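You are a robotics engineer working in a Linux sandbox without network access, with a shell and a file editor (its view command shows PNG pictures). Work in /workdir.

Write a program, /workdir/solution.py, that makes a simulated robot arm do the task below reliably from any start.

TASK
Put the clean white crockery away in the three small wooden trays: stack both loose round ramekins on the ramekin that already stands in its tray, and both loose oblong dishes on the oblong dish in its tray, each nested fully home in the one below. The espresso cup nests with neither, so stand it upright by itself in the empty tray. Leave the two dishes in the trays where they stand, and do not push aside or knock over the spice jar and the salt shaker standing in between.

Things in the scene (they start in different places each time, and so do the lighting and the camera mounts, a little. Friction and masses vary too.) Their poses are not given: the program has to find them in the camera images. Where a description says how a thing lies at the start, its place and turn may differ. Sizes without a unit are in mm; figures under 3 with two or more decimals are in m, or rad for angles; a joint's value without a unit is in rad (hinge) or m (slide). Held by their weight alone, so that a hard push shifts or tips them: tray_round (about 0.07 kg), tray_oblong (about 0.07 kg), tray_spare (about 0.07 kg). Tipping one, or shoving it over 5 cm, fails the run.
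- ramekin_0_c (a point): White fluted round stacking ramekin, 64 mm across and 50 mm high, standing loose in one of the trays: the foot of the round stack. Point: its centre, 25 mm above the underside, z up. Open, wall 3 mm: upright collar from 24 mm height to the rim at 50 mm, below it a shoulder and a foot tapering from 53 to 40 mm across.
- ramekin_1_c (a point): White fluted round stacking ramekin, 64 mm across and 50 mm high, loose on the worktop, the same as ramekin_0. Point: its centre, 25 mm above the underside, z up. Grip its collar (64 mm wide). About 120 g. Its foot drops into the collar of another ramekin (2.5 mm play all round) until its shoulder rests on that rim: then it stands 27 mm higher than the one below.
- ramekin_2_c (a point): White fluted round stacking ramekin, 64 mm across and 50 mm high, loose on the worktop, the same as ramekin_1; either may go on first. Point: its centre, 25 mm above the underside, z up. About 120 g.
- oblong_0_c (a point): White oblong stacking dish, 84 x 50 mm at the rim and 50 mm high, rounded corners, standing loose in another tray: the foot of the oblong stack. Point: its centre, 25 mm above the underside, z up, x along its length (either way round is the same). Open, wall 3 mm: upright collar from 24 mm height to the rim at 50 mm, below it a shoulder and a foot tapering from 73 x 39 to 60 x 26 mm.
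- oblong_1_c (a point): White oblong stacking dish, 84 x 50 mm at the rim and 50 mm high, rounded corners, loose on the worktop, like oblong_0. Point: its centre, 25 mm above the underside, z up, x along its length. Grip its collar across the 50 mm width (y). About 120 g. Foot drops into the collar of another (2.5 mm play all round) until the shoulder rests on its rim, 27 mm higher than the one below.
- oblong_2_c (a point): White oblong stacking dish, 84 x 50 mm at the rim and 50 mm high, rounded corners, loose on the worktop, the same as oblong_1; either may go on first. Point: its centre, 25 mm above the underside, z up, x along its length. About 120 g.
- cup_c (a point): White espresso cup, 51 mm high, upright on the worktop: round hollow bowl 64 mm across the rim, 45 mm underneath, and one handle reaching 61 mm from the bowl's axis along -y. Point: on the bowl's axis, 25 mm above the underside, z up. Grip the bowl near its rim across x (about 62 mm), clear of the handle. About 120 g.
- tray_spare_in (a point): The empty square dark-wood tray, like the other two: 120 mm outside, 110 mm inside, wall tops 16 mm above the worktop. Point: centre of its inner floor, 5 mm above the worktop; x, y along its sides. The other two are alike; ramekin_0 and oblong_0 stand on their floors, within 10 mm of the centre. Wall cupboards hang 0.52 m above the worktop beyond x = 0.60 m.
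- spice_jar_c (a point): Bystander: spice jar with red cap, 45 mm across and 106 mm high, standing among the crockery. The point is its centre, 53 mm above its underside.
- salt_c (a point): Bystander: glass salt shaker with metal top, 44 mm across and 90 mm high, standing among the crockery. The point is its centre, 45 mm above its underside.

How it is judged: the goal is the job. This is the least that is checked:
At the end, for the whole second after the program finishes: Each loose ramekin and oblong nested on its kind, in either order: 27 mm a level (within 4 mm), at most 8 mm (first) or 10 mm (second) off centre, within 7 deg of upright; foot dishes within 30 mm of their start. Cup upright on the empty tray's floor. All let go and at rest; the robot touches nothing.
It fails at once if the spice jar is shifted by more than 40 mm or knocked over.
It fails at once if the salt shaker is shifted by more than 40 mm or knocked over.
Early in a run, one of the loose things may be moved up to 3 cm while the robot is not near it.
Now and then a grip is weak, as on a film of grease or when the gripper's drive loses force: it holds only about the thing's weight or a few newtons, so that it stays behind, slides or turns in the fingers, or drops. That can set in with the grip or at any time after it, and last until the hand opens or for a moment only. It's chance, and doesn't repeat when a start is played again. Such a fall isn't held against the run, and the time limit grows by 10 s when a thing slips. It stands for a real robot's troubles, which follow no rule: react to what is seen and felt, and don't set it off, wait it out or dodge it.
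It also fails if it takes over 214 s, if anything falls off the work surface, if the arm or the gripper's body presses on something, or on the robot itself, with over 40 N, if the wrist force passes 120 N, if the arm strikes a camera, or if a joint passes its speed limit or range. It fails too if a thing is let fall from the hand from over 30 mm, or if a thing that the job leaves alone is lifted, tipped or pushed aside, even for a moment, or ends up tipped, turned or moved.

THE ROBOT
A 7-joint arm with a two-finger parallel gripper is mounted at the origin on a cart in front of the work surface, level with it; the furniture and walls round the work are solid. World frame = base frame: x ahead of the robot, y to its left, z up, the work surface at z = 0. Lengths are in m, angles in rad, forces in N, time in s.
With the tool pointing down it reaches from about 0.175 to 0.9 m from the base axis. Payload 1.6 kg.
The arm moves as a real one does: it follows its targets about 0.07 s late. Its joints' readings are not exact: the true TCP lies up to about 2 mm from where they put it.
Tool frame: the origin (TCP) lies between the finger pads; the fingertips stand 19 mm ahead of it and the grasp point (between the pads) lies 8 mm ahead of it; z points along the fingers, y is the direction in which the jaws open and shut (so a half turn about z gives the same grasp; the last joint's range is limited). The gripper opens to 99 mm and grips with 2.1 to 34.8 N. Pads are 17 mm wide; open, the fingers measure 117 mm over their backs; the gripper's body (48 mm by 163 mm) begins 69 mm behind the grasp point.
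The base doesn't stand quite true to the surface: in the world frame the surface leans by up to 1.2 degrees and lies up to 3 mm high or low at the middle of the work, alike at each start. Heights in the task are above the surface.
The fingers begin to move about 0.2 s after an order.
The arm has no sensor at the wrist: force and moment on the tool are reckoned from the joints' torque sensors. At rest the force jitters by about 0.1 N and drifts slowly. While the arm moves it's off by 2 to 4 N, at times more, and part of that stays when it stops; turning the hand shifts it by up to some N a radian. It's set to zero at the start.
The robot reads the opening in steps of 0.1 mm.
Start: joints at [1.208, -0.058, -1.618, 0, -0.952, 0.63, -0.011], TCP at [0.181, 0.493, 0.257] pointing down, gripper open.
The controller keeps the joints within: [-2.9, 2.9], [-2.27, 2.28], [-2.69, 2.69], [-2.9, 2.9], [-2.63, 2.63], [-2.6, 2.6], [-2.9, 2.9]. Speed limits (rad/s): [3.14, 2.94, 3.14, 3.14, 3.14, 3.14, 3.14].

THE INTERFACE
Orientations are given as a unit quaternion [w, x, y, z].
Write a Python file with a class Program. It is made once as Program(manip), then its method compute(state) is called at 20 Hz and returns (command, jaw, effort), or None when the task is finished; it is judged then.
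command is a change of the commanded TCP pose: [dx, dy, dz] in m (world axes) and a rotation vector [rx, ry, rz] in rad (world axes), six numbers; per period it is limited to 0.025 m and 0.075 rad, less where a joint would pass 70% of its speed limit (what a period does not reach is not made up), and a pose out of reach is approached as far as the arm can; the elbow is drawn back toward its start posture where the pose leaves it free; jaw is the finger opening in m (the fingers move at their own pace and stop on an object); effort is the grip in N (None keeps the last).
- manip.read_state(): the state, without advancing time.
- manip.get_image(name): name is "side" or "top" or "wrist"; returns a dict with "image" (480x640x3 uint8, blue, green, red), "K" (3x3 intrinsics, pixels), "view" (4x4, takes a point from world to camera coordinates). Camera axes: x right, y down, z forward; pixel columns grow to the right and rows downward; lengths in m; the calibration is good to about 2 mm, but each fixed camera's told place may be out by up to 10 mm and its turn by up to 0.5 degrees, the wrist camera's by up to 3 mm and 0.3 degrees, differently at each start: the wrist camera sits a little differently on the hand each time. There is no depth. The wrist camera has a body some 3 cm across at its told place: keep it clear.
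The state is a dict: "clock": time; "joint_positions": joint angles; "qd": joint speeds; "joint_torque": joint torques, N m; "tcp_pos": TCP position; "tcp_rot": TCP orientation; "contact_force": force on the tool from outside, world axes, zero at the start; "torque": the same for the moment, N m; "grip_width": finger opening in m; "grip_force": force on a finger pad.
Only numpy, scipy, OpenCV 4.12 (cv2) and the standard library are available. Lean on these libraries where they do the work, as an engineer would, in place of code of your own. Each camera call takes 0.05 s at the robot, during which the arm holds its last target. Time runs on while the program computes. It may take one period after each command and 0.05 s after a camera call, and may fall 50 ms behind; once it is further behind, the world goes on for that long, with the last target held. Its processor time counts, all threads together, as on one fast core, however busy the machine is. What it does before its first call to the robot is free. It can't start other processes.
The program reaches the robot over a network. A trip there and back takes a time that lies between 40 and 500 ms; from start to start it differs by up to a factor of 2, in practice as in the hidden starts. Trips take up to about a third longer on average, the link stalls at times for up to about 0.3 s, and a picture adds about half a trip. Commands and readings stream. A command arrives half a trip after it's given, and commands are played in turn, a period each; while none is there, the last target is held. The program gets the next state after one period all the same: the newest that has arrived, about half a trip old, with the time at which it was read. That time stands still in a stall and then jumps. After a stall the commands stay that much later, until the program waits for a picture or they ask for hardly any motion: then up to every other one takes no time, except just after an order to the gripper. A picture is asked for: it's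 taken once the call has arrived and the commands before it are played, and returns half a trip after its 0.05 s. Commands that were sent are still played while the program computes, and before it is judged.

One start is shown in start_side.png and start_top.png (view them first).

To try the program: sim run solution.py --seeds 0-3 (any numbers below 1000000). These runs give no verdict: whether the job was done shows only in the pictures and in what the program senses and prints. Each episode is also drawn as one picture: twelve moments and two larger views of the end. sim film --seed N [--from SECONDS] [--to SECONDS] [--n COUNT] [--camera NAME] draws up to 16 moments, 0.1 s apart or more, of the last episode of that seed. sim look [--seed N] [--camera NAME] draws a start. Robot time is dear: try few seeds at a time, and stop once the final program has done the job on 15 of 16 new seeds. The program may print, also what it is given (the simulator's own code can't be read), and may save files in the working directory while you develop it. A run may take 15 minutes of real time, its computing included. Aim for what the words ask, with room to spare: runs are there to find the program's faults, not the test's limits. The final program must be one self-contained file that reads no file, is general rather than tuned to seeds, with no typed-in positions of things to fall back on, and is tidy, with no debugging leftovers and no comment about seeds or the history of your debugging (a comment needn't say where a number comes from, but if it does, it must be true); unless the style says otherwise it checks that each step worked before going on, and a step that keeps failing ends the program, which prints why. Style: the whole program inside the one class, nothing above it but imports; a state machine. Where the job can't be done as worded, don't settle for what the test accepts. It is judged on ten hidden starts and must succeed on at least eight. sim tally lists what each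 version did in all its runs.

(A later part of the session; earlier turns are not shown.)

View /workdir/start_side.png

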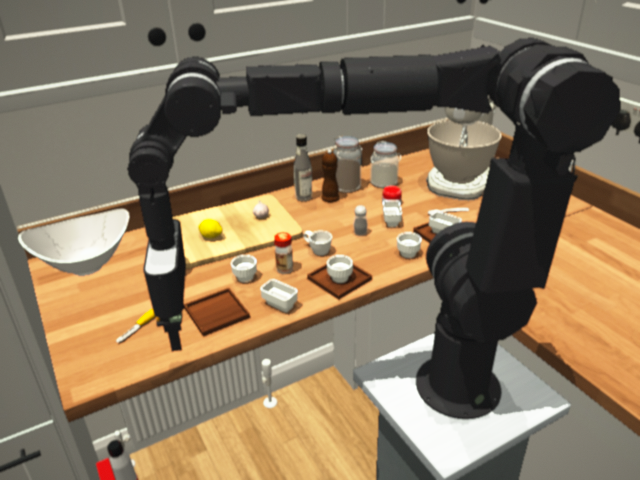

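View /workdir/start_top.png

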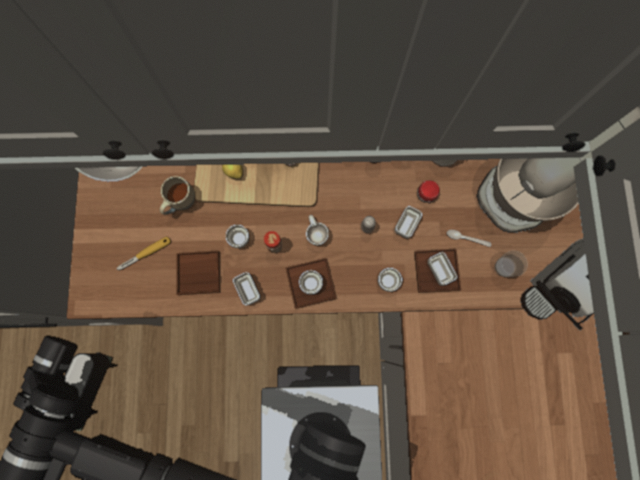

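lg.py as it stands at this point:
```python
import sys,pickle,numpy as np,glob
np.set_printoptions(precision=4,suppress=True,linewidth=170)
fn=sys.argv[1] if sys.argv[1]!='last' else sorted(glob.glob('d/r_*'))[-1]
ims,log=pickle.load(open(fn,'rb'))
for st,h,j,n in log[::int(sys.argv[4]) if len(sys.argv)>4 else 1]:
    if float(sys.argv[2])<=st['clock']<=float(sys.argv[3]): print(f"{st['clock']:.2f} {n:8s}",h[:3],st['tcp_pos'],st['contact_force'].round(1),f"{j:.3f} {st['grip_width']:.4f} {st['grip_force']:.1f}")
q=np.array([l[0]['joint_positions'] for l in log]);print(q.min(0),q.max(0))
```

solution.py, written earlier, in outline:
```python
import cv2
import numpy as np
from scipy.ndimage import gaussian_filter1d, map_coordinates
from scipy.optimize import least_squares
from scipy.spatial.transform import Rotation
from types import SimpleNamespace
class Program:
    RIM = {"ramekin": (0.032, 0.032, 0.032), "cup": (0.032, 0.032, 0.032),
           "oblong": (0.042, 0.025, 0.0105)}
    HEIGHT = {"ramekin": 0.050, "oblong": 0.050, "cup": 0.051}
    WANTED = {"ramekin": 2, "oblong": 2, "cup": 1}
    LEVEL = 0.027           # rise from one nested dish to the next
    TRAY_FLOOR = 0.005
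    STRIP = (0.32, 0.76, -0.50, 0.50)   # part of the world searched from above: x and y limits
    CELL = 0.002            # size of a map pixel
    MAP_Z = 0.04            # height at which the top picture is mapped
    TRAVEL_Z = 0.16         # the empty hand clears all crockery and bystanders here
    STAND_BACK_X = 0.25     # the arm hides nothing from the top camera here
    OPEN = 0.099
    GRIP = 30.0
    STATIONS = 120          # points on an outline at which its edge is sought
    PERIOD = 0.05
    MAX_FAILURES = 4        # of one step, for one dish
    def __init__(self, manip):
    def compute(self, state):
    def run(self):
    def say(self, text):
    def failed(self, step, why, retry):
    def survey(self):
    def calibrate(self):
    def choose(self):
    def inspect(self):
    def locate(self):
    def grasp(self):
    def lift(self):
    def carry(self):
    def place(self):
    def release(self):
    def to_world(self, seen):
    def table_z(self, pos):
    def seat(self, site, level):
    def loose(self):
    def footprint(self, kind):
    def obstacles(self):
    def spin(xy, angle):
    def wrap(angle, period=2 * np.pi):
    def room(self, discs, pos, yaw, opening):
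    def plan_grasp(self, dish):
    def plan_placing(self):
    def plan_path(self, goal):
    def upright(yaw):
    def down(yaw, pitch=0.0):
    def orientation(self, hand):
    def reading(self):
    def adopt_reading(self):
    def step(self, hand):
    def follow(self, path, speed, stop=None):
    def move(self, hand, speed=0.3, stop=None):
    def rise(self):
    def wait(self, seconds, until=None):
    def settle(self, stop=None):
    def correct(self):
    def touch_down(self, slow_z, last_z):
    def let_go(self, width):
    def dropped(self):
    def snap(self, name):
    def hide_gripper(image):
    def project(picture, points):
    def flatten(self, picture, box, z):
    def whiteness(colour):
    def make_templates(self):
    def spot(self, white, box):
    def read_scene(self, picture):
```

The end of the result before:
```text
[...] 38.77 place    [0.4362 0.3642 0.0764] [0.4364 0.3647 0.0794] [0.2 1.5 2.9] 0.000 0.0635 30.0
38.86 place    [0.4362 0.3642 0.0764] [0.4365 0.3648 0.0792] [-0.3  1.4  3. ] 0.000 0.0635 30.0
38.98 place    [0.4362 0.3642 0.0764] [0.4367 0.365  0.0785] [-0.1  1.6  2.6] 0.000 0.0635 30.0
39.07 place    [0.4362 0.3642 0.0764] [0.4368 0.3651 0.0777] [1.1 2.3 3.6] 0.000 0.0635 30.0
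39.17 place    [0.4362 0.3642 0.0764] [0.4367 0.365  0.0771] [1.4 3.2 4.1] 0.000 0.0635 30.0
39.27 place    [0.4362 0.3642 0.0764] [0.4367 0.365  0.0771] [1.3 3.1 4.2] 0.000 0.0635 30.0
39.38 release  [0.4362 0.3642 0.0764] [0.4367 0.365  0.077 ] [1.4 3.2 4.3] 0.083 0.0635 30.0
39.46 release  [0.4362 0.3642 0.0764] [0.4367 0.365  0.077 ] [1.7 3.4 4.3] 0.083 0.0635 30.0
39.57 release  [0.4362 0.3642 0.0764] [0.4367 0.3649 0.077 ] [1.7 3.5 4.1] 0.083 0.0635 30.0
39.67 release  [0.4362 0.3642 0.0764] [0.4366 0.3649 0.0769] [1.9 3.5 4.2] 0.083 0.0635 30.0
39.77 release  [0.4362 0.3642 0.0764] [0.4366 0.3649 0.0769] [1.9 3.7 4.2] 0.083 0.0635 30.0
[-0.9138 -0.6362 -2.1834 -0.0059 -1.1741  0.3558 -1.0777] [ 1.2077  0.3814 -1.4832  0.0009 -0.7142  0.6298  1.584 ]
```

```bash
cd /workdir; cat solution.py devtail.py > dev.py; sim run dev.py --seeds 7-12 > o.txt; grep -vE "look .*share (1.00|0.9|0.8)|held .*f (30.0|29.9)|hover.*room 0.0[1-9]" o.txt
```

```text
seed 7: ran (93.3 s, 0.32 s of it while the program computed)
  peaks (forces smoothed over 0.04 s; joint_speed as a share of its limit): {'wrist_N': 16.62, 'joint_speed': 0.52}
  printed:
    d/r_1799220222_9552.pkl
      20.4 s  touch -0.5
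      22.7 s  ramekin at level 1, 0.2 mm aside, +0.2 mm up
      37.0 s  touch -0.5
      39.2 s  ramekin at level 2, 0.4 mm aside, +0.7 mm up
      45.4 s  hover [1.1 0.4 0. ] 0.82 room 0.005 yaw 0.84 at [ 0.5987 -0.2358  0.0492]
      48.8 s  held [-1.1 -1.  -2. ] pitch 0.3 share 0.57 w 0.0615 f 30.7
      52.7 s  held [-1.  -0.5 -1.3] pitch 0.3 share 0.56 w 0.0615 f 30.7
      55.1 s  touch 0.8
      57.6 s  cup at level 1, 8.6 mm aside, +1.2 mm up
      71.2 s  touch -0.8
      73.5 s  oblong at level 1, 1.0 mm aside, +0.4 mm up
      88.2 s  touch -0.2
      90.3 s  oblong at level 2, 0.3 mm aside, +1.0 mm up
      91.8 s  done: everything is put away
seed 8: ran (115.44 s, 0.36 s of it while the program computed)
  peaks (forces smoothed over 0.04 s; joint_speed as a share of its limit): {'wrist_N': 18.53, 'joint_speed': 0.51}
  printed:
    d/r_1799220221_3222.pkl
      18.4 s  the ramekin has slid 13 mm and turned 0 deg 1.5 0.69
      20.6 s  lift: the ramekin slips in the fingers
      28.3 s  the ramekin has slid 13 mm and turned 0 deg 0.5 0.69
      30.5 s  lift: the ramekin slips in the fingers
      42.5 s  touch -1.0
      45.0 s  ramekin at level 1, 0.3 mm aside, -0.2 mm up
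      58.9 s  touch -0.3
      61.3 s  oblong at level 1, 0.2 mm aside, +0.7 mm up
      75.3 s  touch 0.2
      77.7 s  oblong at level 2, 0.2 mm aside, +1.1 mm up
      93.3 s  touch -1.0
      95.6 s  ramekin at level 2, 0.1 mm aside, +0.0 mm up
     109.3 s  touch -0.1
     112.3 s  cup at level 1, 8.2 mm aside, +0.8 mm up
     113.9 s  done: everything is put away
seed 9: ran (94.75 s, 0.53 s of it while the program computed)
  peaks (forces smoothed over 0.04 s; joint_speed as a share of its limit): {'wrist_N': 18.84, 'joint_speed': 0.49}
  printed:
    d/r_1799220222_7862.pkl
      16.5 s  the ramekin has slid 4 mm and turned 0 deg -0.2 0.72
      21.1 s  touch -0.5
      23.5 s  ramekin at level 1, 0.3 mm aside, +0.1 mm up
      37.4 s  touch -0.1
      39.9 s  cup at level 1, 8.2 mm aside, +0.4 mm up
      52.9 s  held [ 0.9 -0.6 -1.3] pitch -0.3 share 0.35 w 0.0636 f 22.3
      55.8 s  touch None
      58.5 s  ramekin at level 2, 1.0 mm aside, +0.8 mm up
      73.3 s  touch -0.2
      75.7 s  oblong at level 1, 0.4 mm aside, +0.1 mm up
      89.4 s  touch -0.3
      91.7 s  oblong at level 2, 0.3 mm aside, +0.9 mm up
      93.1 s  done: everything is put away
seed 10: ran (91.18 s, 0.26 s of it while the program computed)
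  peaks (forces smoothed over 0.04 s; joint_speed as a share of its limit): {'wrist_N': 16.79, 'joint_speed': 0.48}
  printed:
    d/r_1799220221_9776.pkl
      21.9 s  touch 0.2
      24.3 s  ramekin at level 1, 0.4 mm aside, +0.6 mm up
      38.7 s  touch 0.9
      41.0 s  ramekin at level 2, 0.2 mm aside, +0.8 mm up
      46.4 s  hover [ 0.7 -0.2  0. ] 0.78 room 0.005 yaw 0.89 at [ 0.5628 -0.3022  0.0467]
      49.8 s  held [-1.2 -0.3 -1.7] pitch 1.0 share 0.57 w 0.0614 f 29.8
      53.6 s  held [-1.3  0.1 -1.3] pitch 1.7 share 0.60 w 0.0614 f 29.8
      56.2 s  touch -0.7
      58.7 s  cup at level 1, 8.1 mm aside, +0.4 mm up
      72.7 s  touch -0.1
      75.0 s  oblong at level 1, 0.6 mm aside, +0.3 mm up
      79.0 s  grasp: no room for the hand round the oblong
      82.5 s  grasp: no room for the hand round the oblong
      86.0 s  grasp: no room for the hand round the oblong
      89.6 s  grasp: no room for the hand round the oblong
      89.7 s  stopped, 'grasp' keeps failing: no room for the hand round the oblong
seed 11: ran (3.14 s, 0.12 s of it while the program computed)
  peaks (forces smoothed over 0.04 s; joint_speed as a share of its limit): {'wrist_N': 0.02, 'joint_speed': 0.0}
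  printed:
    d/r_1799220622_7475.pkl
       0.3 s  survey: the three trays are not all recognised
       0.8 s  survey: the three trays are not all recognised
       1.2 s  survey: the three trays are not all recognised
       1.7 s  survey: the three trays are not all recognised
       1.7 s  stopped, 'survey' keeps failing: the three trays are not all recognised
seed 12: ran (102.57 s, 0.33 s of it while the program computed)
  peaks (forces smoothed over 0.04 s; joint_speed as a share of its limit): {'wrist_N': 24.23, 'joint_speed': 0.49}
  printed:
    d/r_1799220639_5297.pkl
      22.0 s  touch 2.7
      24.7 s  ramekin at level 1, 0.4 mm aside, +0.3 mm up
      35.5 s  held [-0.7 -1.1 -1.3] pitch -0.1 share 0.57 w 0.0615 f 30.2
      37.5 s  held [-0.9 -0.5 -1. ] pitch -0.3 share 0.57 w 0.0615 f 30.2
      40.2 s  touch -0.1
      43.5 s  cup at level 1, 8.3 mm aside, +0.5 mm up
      56.6 s  held [-0.2 -0.6 -1.3] pitch 1.3 share 0.53 w 0.0635 f 24.2
      59.6 s  touch None
      62.2 s  ramekin at level 2, 0.4 mm aside, +0.6 mm up
      78.2 s  touch -0.8
      80.9 s  oblong at level 1, 0.8 mm aside, +0.2 mm up
      96.2 s  touch -0.4
      99.4 s  oblong at level 2, 0.7 mm aside, +0.8 mm up
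     101.0 s  done: everything is put away
seed 7 drawn, picture: /workdir/pics/film_14_7.png
seed 8 drawn, picture: /workdir/pics/film_14_8.png
seed 9 drawn, picture: /workdir/pics/film_14_9.png
seed 10 drawn, picture: /workdir/pics/film_14_10.png
seed 11 drawn, picture: /workdir/pics/film_14_11.png
seed 12 drawn, picture: /workdir/pics/film_14_12.png
6 run
```

```bash
cd /workdir; cat > top.py <<'E'
import sys,pickle,cv2,numpy as np
from solution import Program
p=Program(None);o=[]
for a in sys.argv[1:]:
    f,k=a.split(':'); im=[i for i in pickle.load(open(f,'rb'))[0] if i['name']=='top'][int(k)]
    d,c,tr=p.read_scene(im); I=cv2.resize(p.flatten(im,p.STRIP,.04).astype(np.uint8),None,fx=2,fy=2)
    px=lambda xy:(int((xy[1]-p.STRIP[2])*1000),int((xy[0]-p.STRIP[0])*1000))
    for x in d: cv2.putText(I,f"{x.kind[0]}{x.score:.2f}",px(x.seen),0,.5,(255,0,0),2)
    for x in c: cv2.circle(I,px(x),int(x[2]*1000),(0,255,0) if x[3]<.15 else (0,0,255),1)
    for x,_ in tr: cv2.circle(I,px(x),55,(0,255,255),1)
    o.append(I)
if len(o)%2:o.append(o[0]*0)
cv2.imwrite('m.png',np.vstack([np.hstack(o[i:i+2]) for i in range(0,len(o),2)]))
E
python3 top.py d/r_1799220221_9776.pkl:-1 d/r_1799220221_9776.pkl:0 d/r_1799220622_7475.pkl:0 d/r_1799220222_9552.pkl:0 d/r_1799220222_9552.pkl:-1  d/r_1799219771468.pkl:0; python3 lg.py d/r_1799220222_7862.pkl 50.5 56.5 3; grep -A25 "seed 10" o.txt | tail -3;grep -B3 "no room" o.txt | head -5
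```

View /workdir/m.png

```text
50.57 carry    [0.5614 0.0101 0.1447] [0.5707 0.0462 0.1713] [-4.2  0.7 -2.4] 0.000 0.0635 30.0
50.72 carry    [ 0.554  -0.0143  0.1192] [0.5679 0.0357 0.1664] [-3.5  0.8 -1.6] 0.000 0.0635 30.0
50.87 carry    [ 0.5455 -0.0383  0.0938] [0.5622 0.0122 0.1478] [-2.5 -1.2 -3.7] 0.000 0.0635 30.0
51.02 carry    [ 0.5336 -0.0674  0.0794] [ 0.5535 -0.0127  0.1208] [-3.9 -0.9 -1.4] 0.000 0.0635 30.0
51.17 carry    [ 0.5188 -0.1002  0.0794] [ 0.5457 -0.0366  0.0955] [-3.9 -0.6 -2.8] 0.000 0.0635 30.0
51.31 carry    [ 0.5037 -0.1328  0.0794] [ 0.5335 -0.0622  0.0768] [-4.2 -0.6 -3.9] 0.000 0.0635 30.0
51.47 carry    [ 0.4904 -0.1628  0.0901] [ 0.5193 -0.0973  0.0773] [-4.4  0.1 -2. ] 0.000 0.0635 30.0
51.62 carry    [ 0.4808 -0.1866  0.1153] [ 0.5049 -0.1302  0.079 ] [-4.1 -1.1 -2.4] 0.000 0.0635 30.0
51.77 carry    [ 0.472  -0.2118  0.1392] [ 0.4891 -0.1603  0.085 ] [-4.9 -1.  -3.5] 0.000 0.0635 30.0
51.92 carry    [ 0.4625 -0.2457  0.1429] [ 0.4802 -0.1846  0.1108] [-4.7 -0.8 -2. ] 0.000 0.0635 30.0
52.07 carry    [ 0.4565 -0.277   0.1429] [ 0.4727 -0.2097  0.1368] [-4.8 -0.3 -1.9] 0.000 0.0635 30.0
52.22 carry    [ 0.4546 -0.2905  0.1429] [ 0.4639 -0.2429  0.145 ] [-3.7 -1.2 -1.7] 0.000 0.0635 30.0
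52.37 place    [ 0.4545 -0.291   0.1429] [ 0.4557 -0.2746  0.1421] [-2.8  0.6 -3.3] 0.000 0.0635 30.0
52.51 place    [ 0.4545 -0.291   0.1429] [ 0.4538 -0.2902  0.1415] [-4.1 -1.5 -3.8] 0.000 0.0635 30.0
53.02 place    [ 0.4545 -0.291   0.1428] [ 0.4548 -0.2903  0.1438] [-4.2 -0.5 -3.1] 0.000 0.0636 20.3
53.17 place    [ 0.4545 -0.291   0.1399] [ 0.4547 -0.2903  0.1438] [-4.  -0.4 -3.2] 0.000 0.0636 20.3
53.32 place    [ 0.4545 -0.291   0.1348] [ 0.4548 -0.2904  0.1438] [-4.  -0.6 -3.7] 0.000 0.0636 20.3
53.46 place    [ 0.4545 -0.291   0.1298] [ 0.4556 -0.2908  0.1424] [-3.8  0.2 -2.2] 0.000 0.0636 20.3
53.62 place    [ 0.4545 -0.291   0.1247] [ 0.4549 -0.2904  0.1358] [-4.  -1.5 -2.3] 0.000 0.0636 20.3
53.77 place    [ 0.4545 -0.291   0.1196] [ 0.4548 -0.2903  0.1305] [-3.  -0.7 -2.6] 0.000 0.0636 20.3
53.91 place    [ 0.4545 -0.291   0.1146] [ 0.4548 -0.2904  0.1258] [-4.4 -0.2 -2.3] 0.000 0.0636 20.3
54.07 place    [ 0.4545 -0.291   0.1105] [ 0.4548 -0.2904  0.1204] [-3.4 -0.  -1.6] 0.000 0.0636 20.3
54.22 place    [ 0.4545 -0.291   0.1098] [ 0.4547 -0.2905  0.1154] [-5.  -0.4 -1.3] 0.000 0.0636 20.3
54.37 place    [ 0.4545 -0.291   0.1092] [ 0.4545 -0.2905  0.1109] [-3.9  0.1 -2.6] 0.000 0.0636 20.3
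54.52 place    [ 0.4545 -0.291   0.1082] [ 0.4545 -0.2905  0.1098] [-3.7  0.1 -2.2] 0.000 0.0636 20.3
54.67 place    [ 0.4545 -0.291   0.1072] [ 0.4548 -0.2907  0.1099] [-3.9 -0.4 -1.9] 0.000 0.0636 20.3
54.82 place    [ 0.4545 -0.291   0.1062] [ 0.4549 -0.2907  0.1092] [-3.7 -0.4 -2.1] 0.000 0.0636 20.3
54.97 place    [ 0.4545 -0.291   0.1052] [ 0.4547 -0.2906  0.1079] [-3.5 -0.7 -2.5] 0.000 0.0636 20.3
55.12 place    [ 0.4545 -0.291   0.1042] [ 0.4547 -0.2906  0.1067] [-3.5 -1.  -2.7] 0.000 0.0636 20.3
55.27 place    [ 0.4545 -0.291   0.1031] [ 0.4548 -0.2907  0.1058] [-4.  -1.6  0.1] 0.000 0.0636 20.3
55.41 place    [ 0.4545 -0.291   0.1021] [ 0.4549 -0.2908  0.1053] [-3.6 -1.2  0.8] 0.000 0.0636 20.3
55.56 place    [ 0.4545 -0.291   0.1012] [ 0.4549 -0.2908  0.104 ] [-3.7 -1.2  1.2] 0.000 0.0636 20.3
55.72 place    [ 0.4545 -0.291   0.1008] [ 0.4548 -0.2908  0.1028] [-3.5 -0.6  1.2] 0.000 0.0636 20.3
55.87 release  [ 0.4545 -0.291   0.1008] [ 0.4548 -0.2907  0.1017] [-3.4 -0.6  1. ] 0.083 0.0636 20.3
56.01 release  [ 0.4545 -0.291   0.1008] [ 0.4548 -0.2907  0.1013] [-3.4 -0.9  1.1] 0.083 0.0636 20.3
56.17 release  [ 0.4545 -0.291   0.1008] [ 0.4548 -0.2907  0.1013] [-3.3 -0.9  1. ] 0.083 0.0636 20.3
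56.31 release  [ 0.4545 -0.291   0.1008] [ 0.4546 -0.2906  0.1011] [-3.7 -1.5 -0.4] 0.083 0.0771 0.0
56.47 inspect  [ 0.4545 -0.291   0.1071] [ 0.4545 -0.2905  0.1009] [-3.7 -1.2 -0.9] 0.083 0.0833 0.0
[-0.9003 -0.6547 -2.2089 -0.0022 -1.1754  0.3176 -1.8761] [ 1.2077  0.4004 -1.4558  0.0039 -0.7097  0.6298  1.2722]
seed 11 drawn, picture: /workdir/pics/film_14_11.png
seed 12 drawn, picture: /workdir/pics/film_14_12.png
6 run
      75.0 s  look oblong [ 0.4251 -0.0321  0.0787] 2.98 share 1.00 off [ 0.  -0.6  0.3]
      75.0 s  oblong at level 1, 0.6 mm aside, +0.3 mm up
      79.0 s  look oblong [0.5892 0.3091 0.0501] 2.17 share 1.00 off [-0.7  0.5  0.1]
      79.0 s  grasp: no room for the hand round the oblong
      82.5 s  look oblong [0.5892 0.3091 0.0501] 2.17 share 1.00 off [-0.4  0.3  0.1]
```

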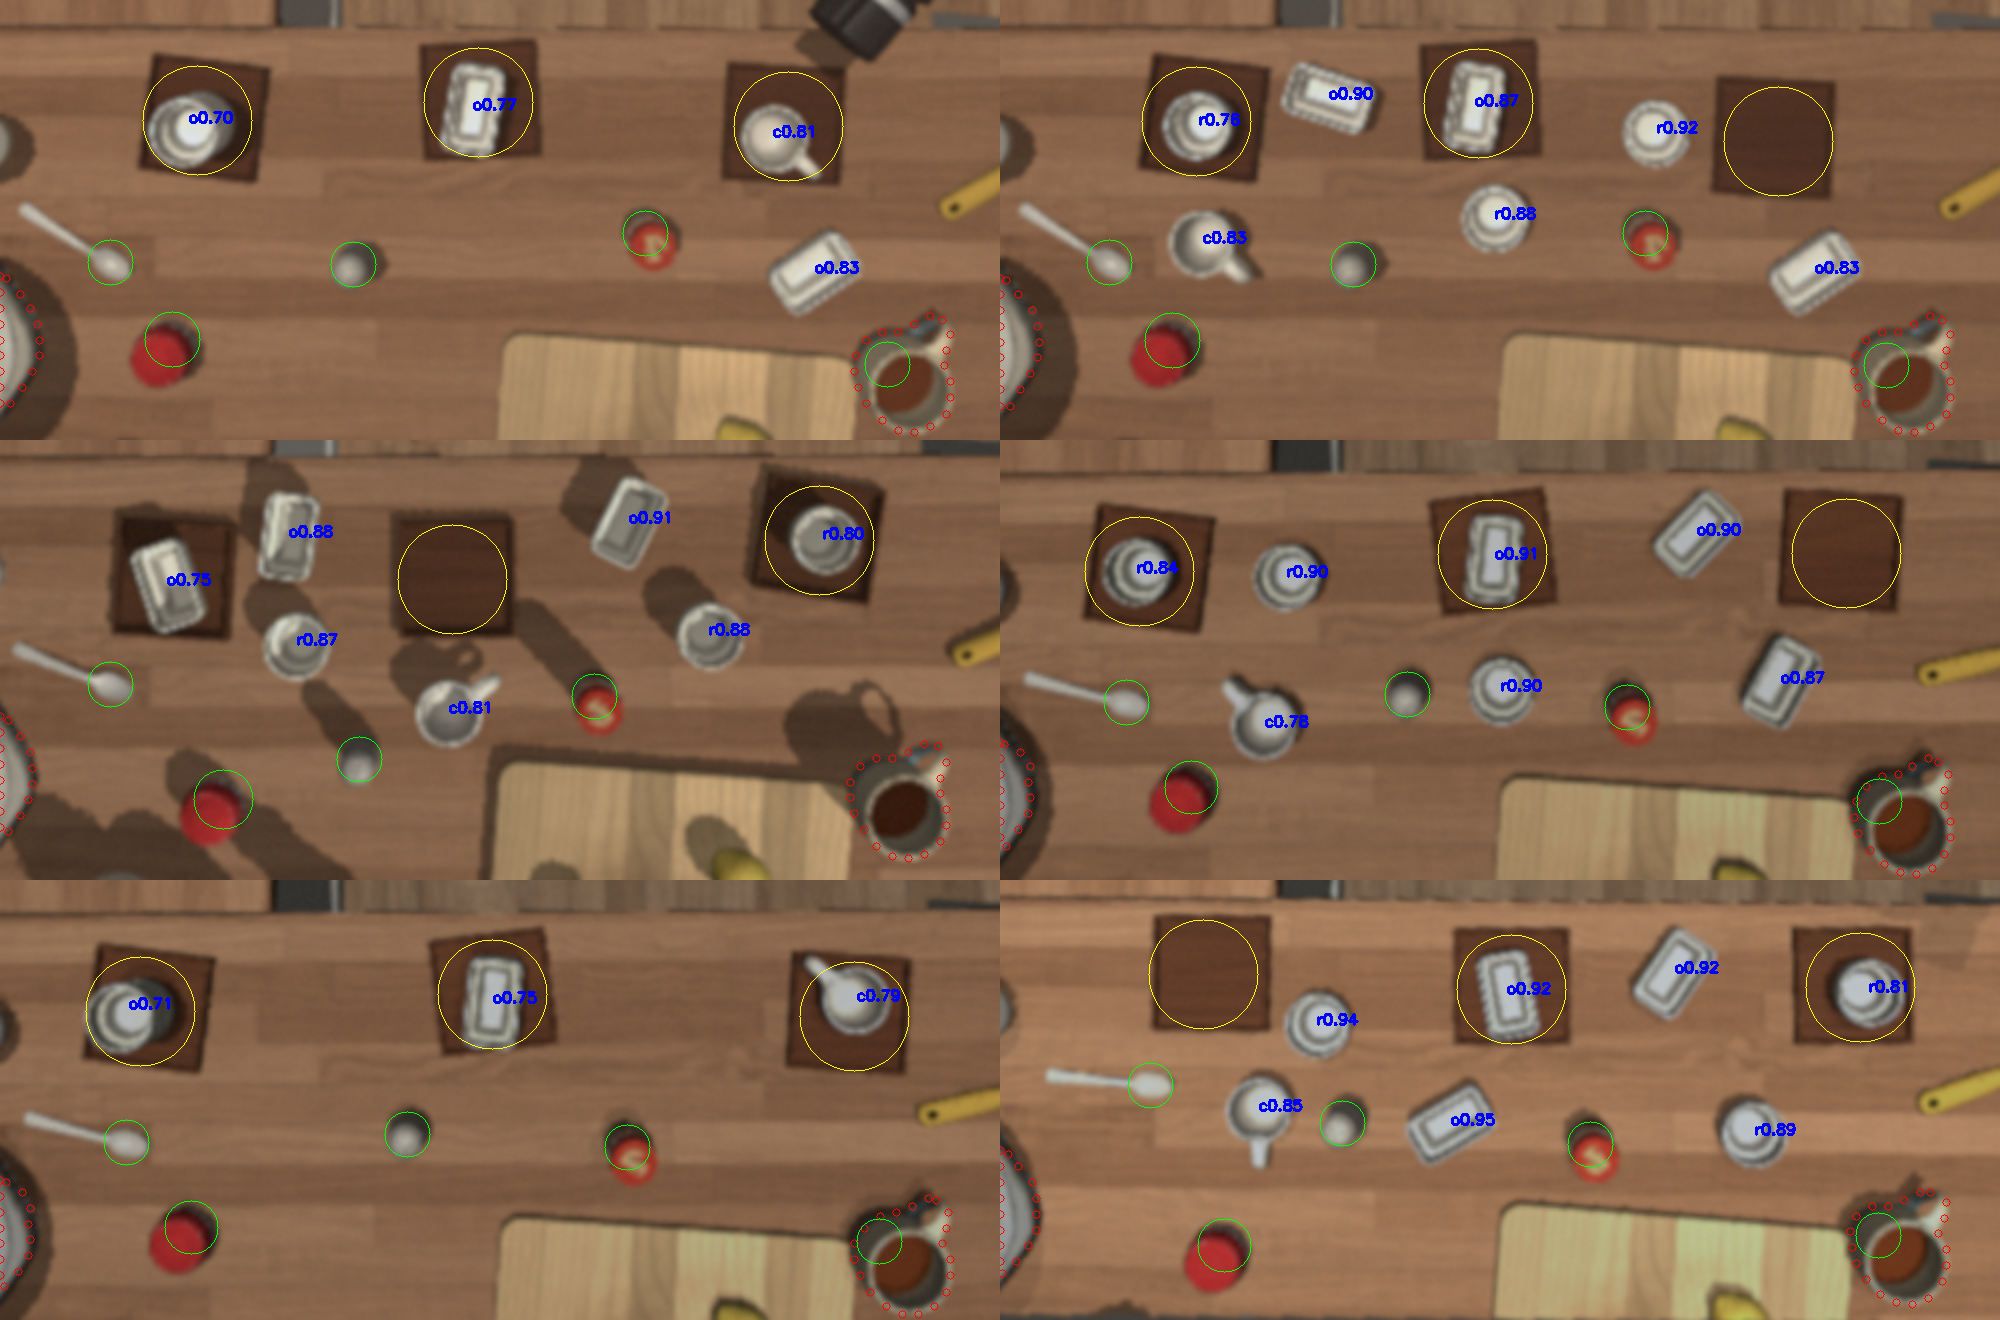

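```bash
cd /workdir; python3 - <<'E'
import pickle,numpy as np,cv2
from solution import Program
p=Program(None)
ims=pickle.load(open('d/r_1799220221_9776.pkl','rb'))[0]
w=[i for i in ims if i['name']=='wrist']
a=[i for i in w if i['state']=='locate'][-1]; t=[i for i in ims if i['name']=='top'][-1]
box=(.58,.8,.28,.5)
o=[np.vstack([cv2.resize(p.flatten(i,box,z).astype(np.uint8),None,fx=3,fy=3) for i in (a,t)]) for z in (.06,.075,.09,.105,.12)]
cv2.imwrite('m.png',np.hstack(o))
E
```

View /workdir/m.png

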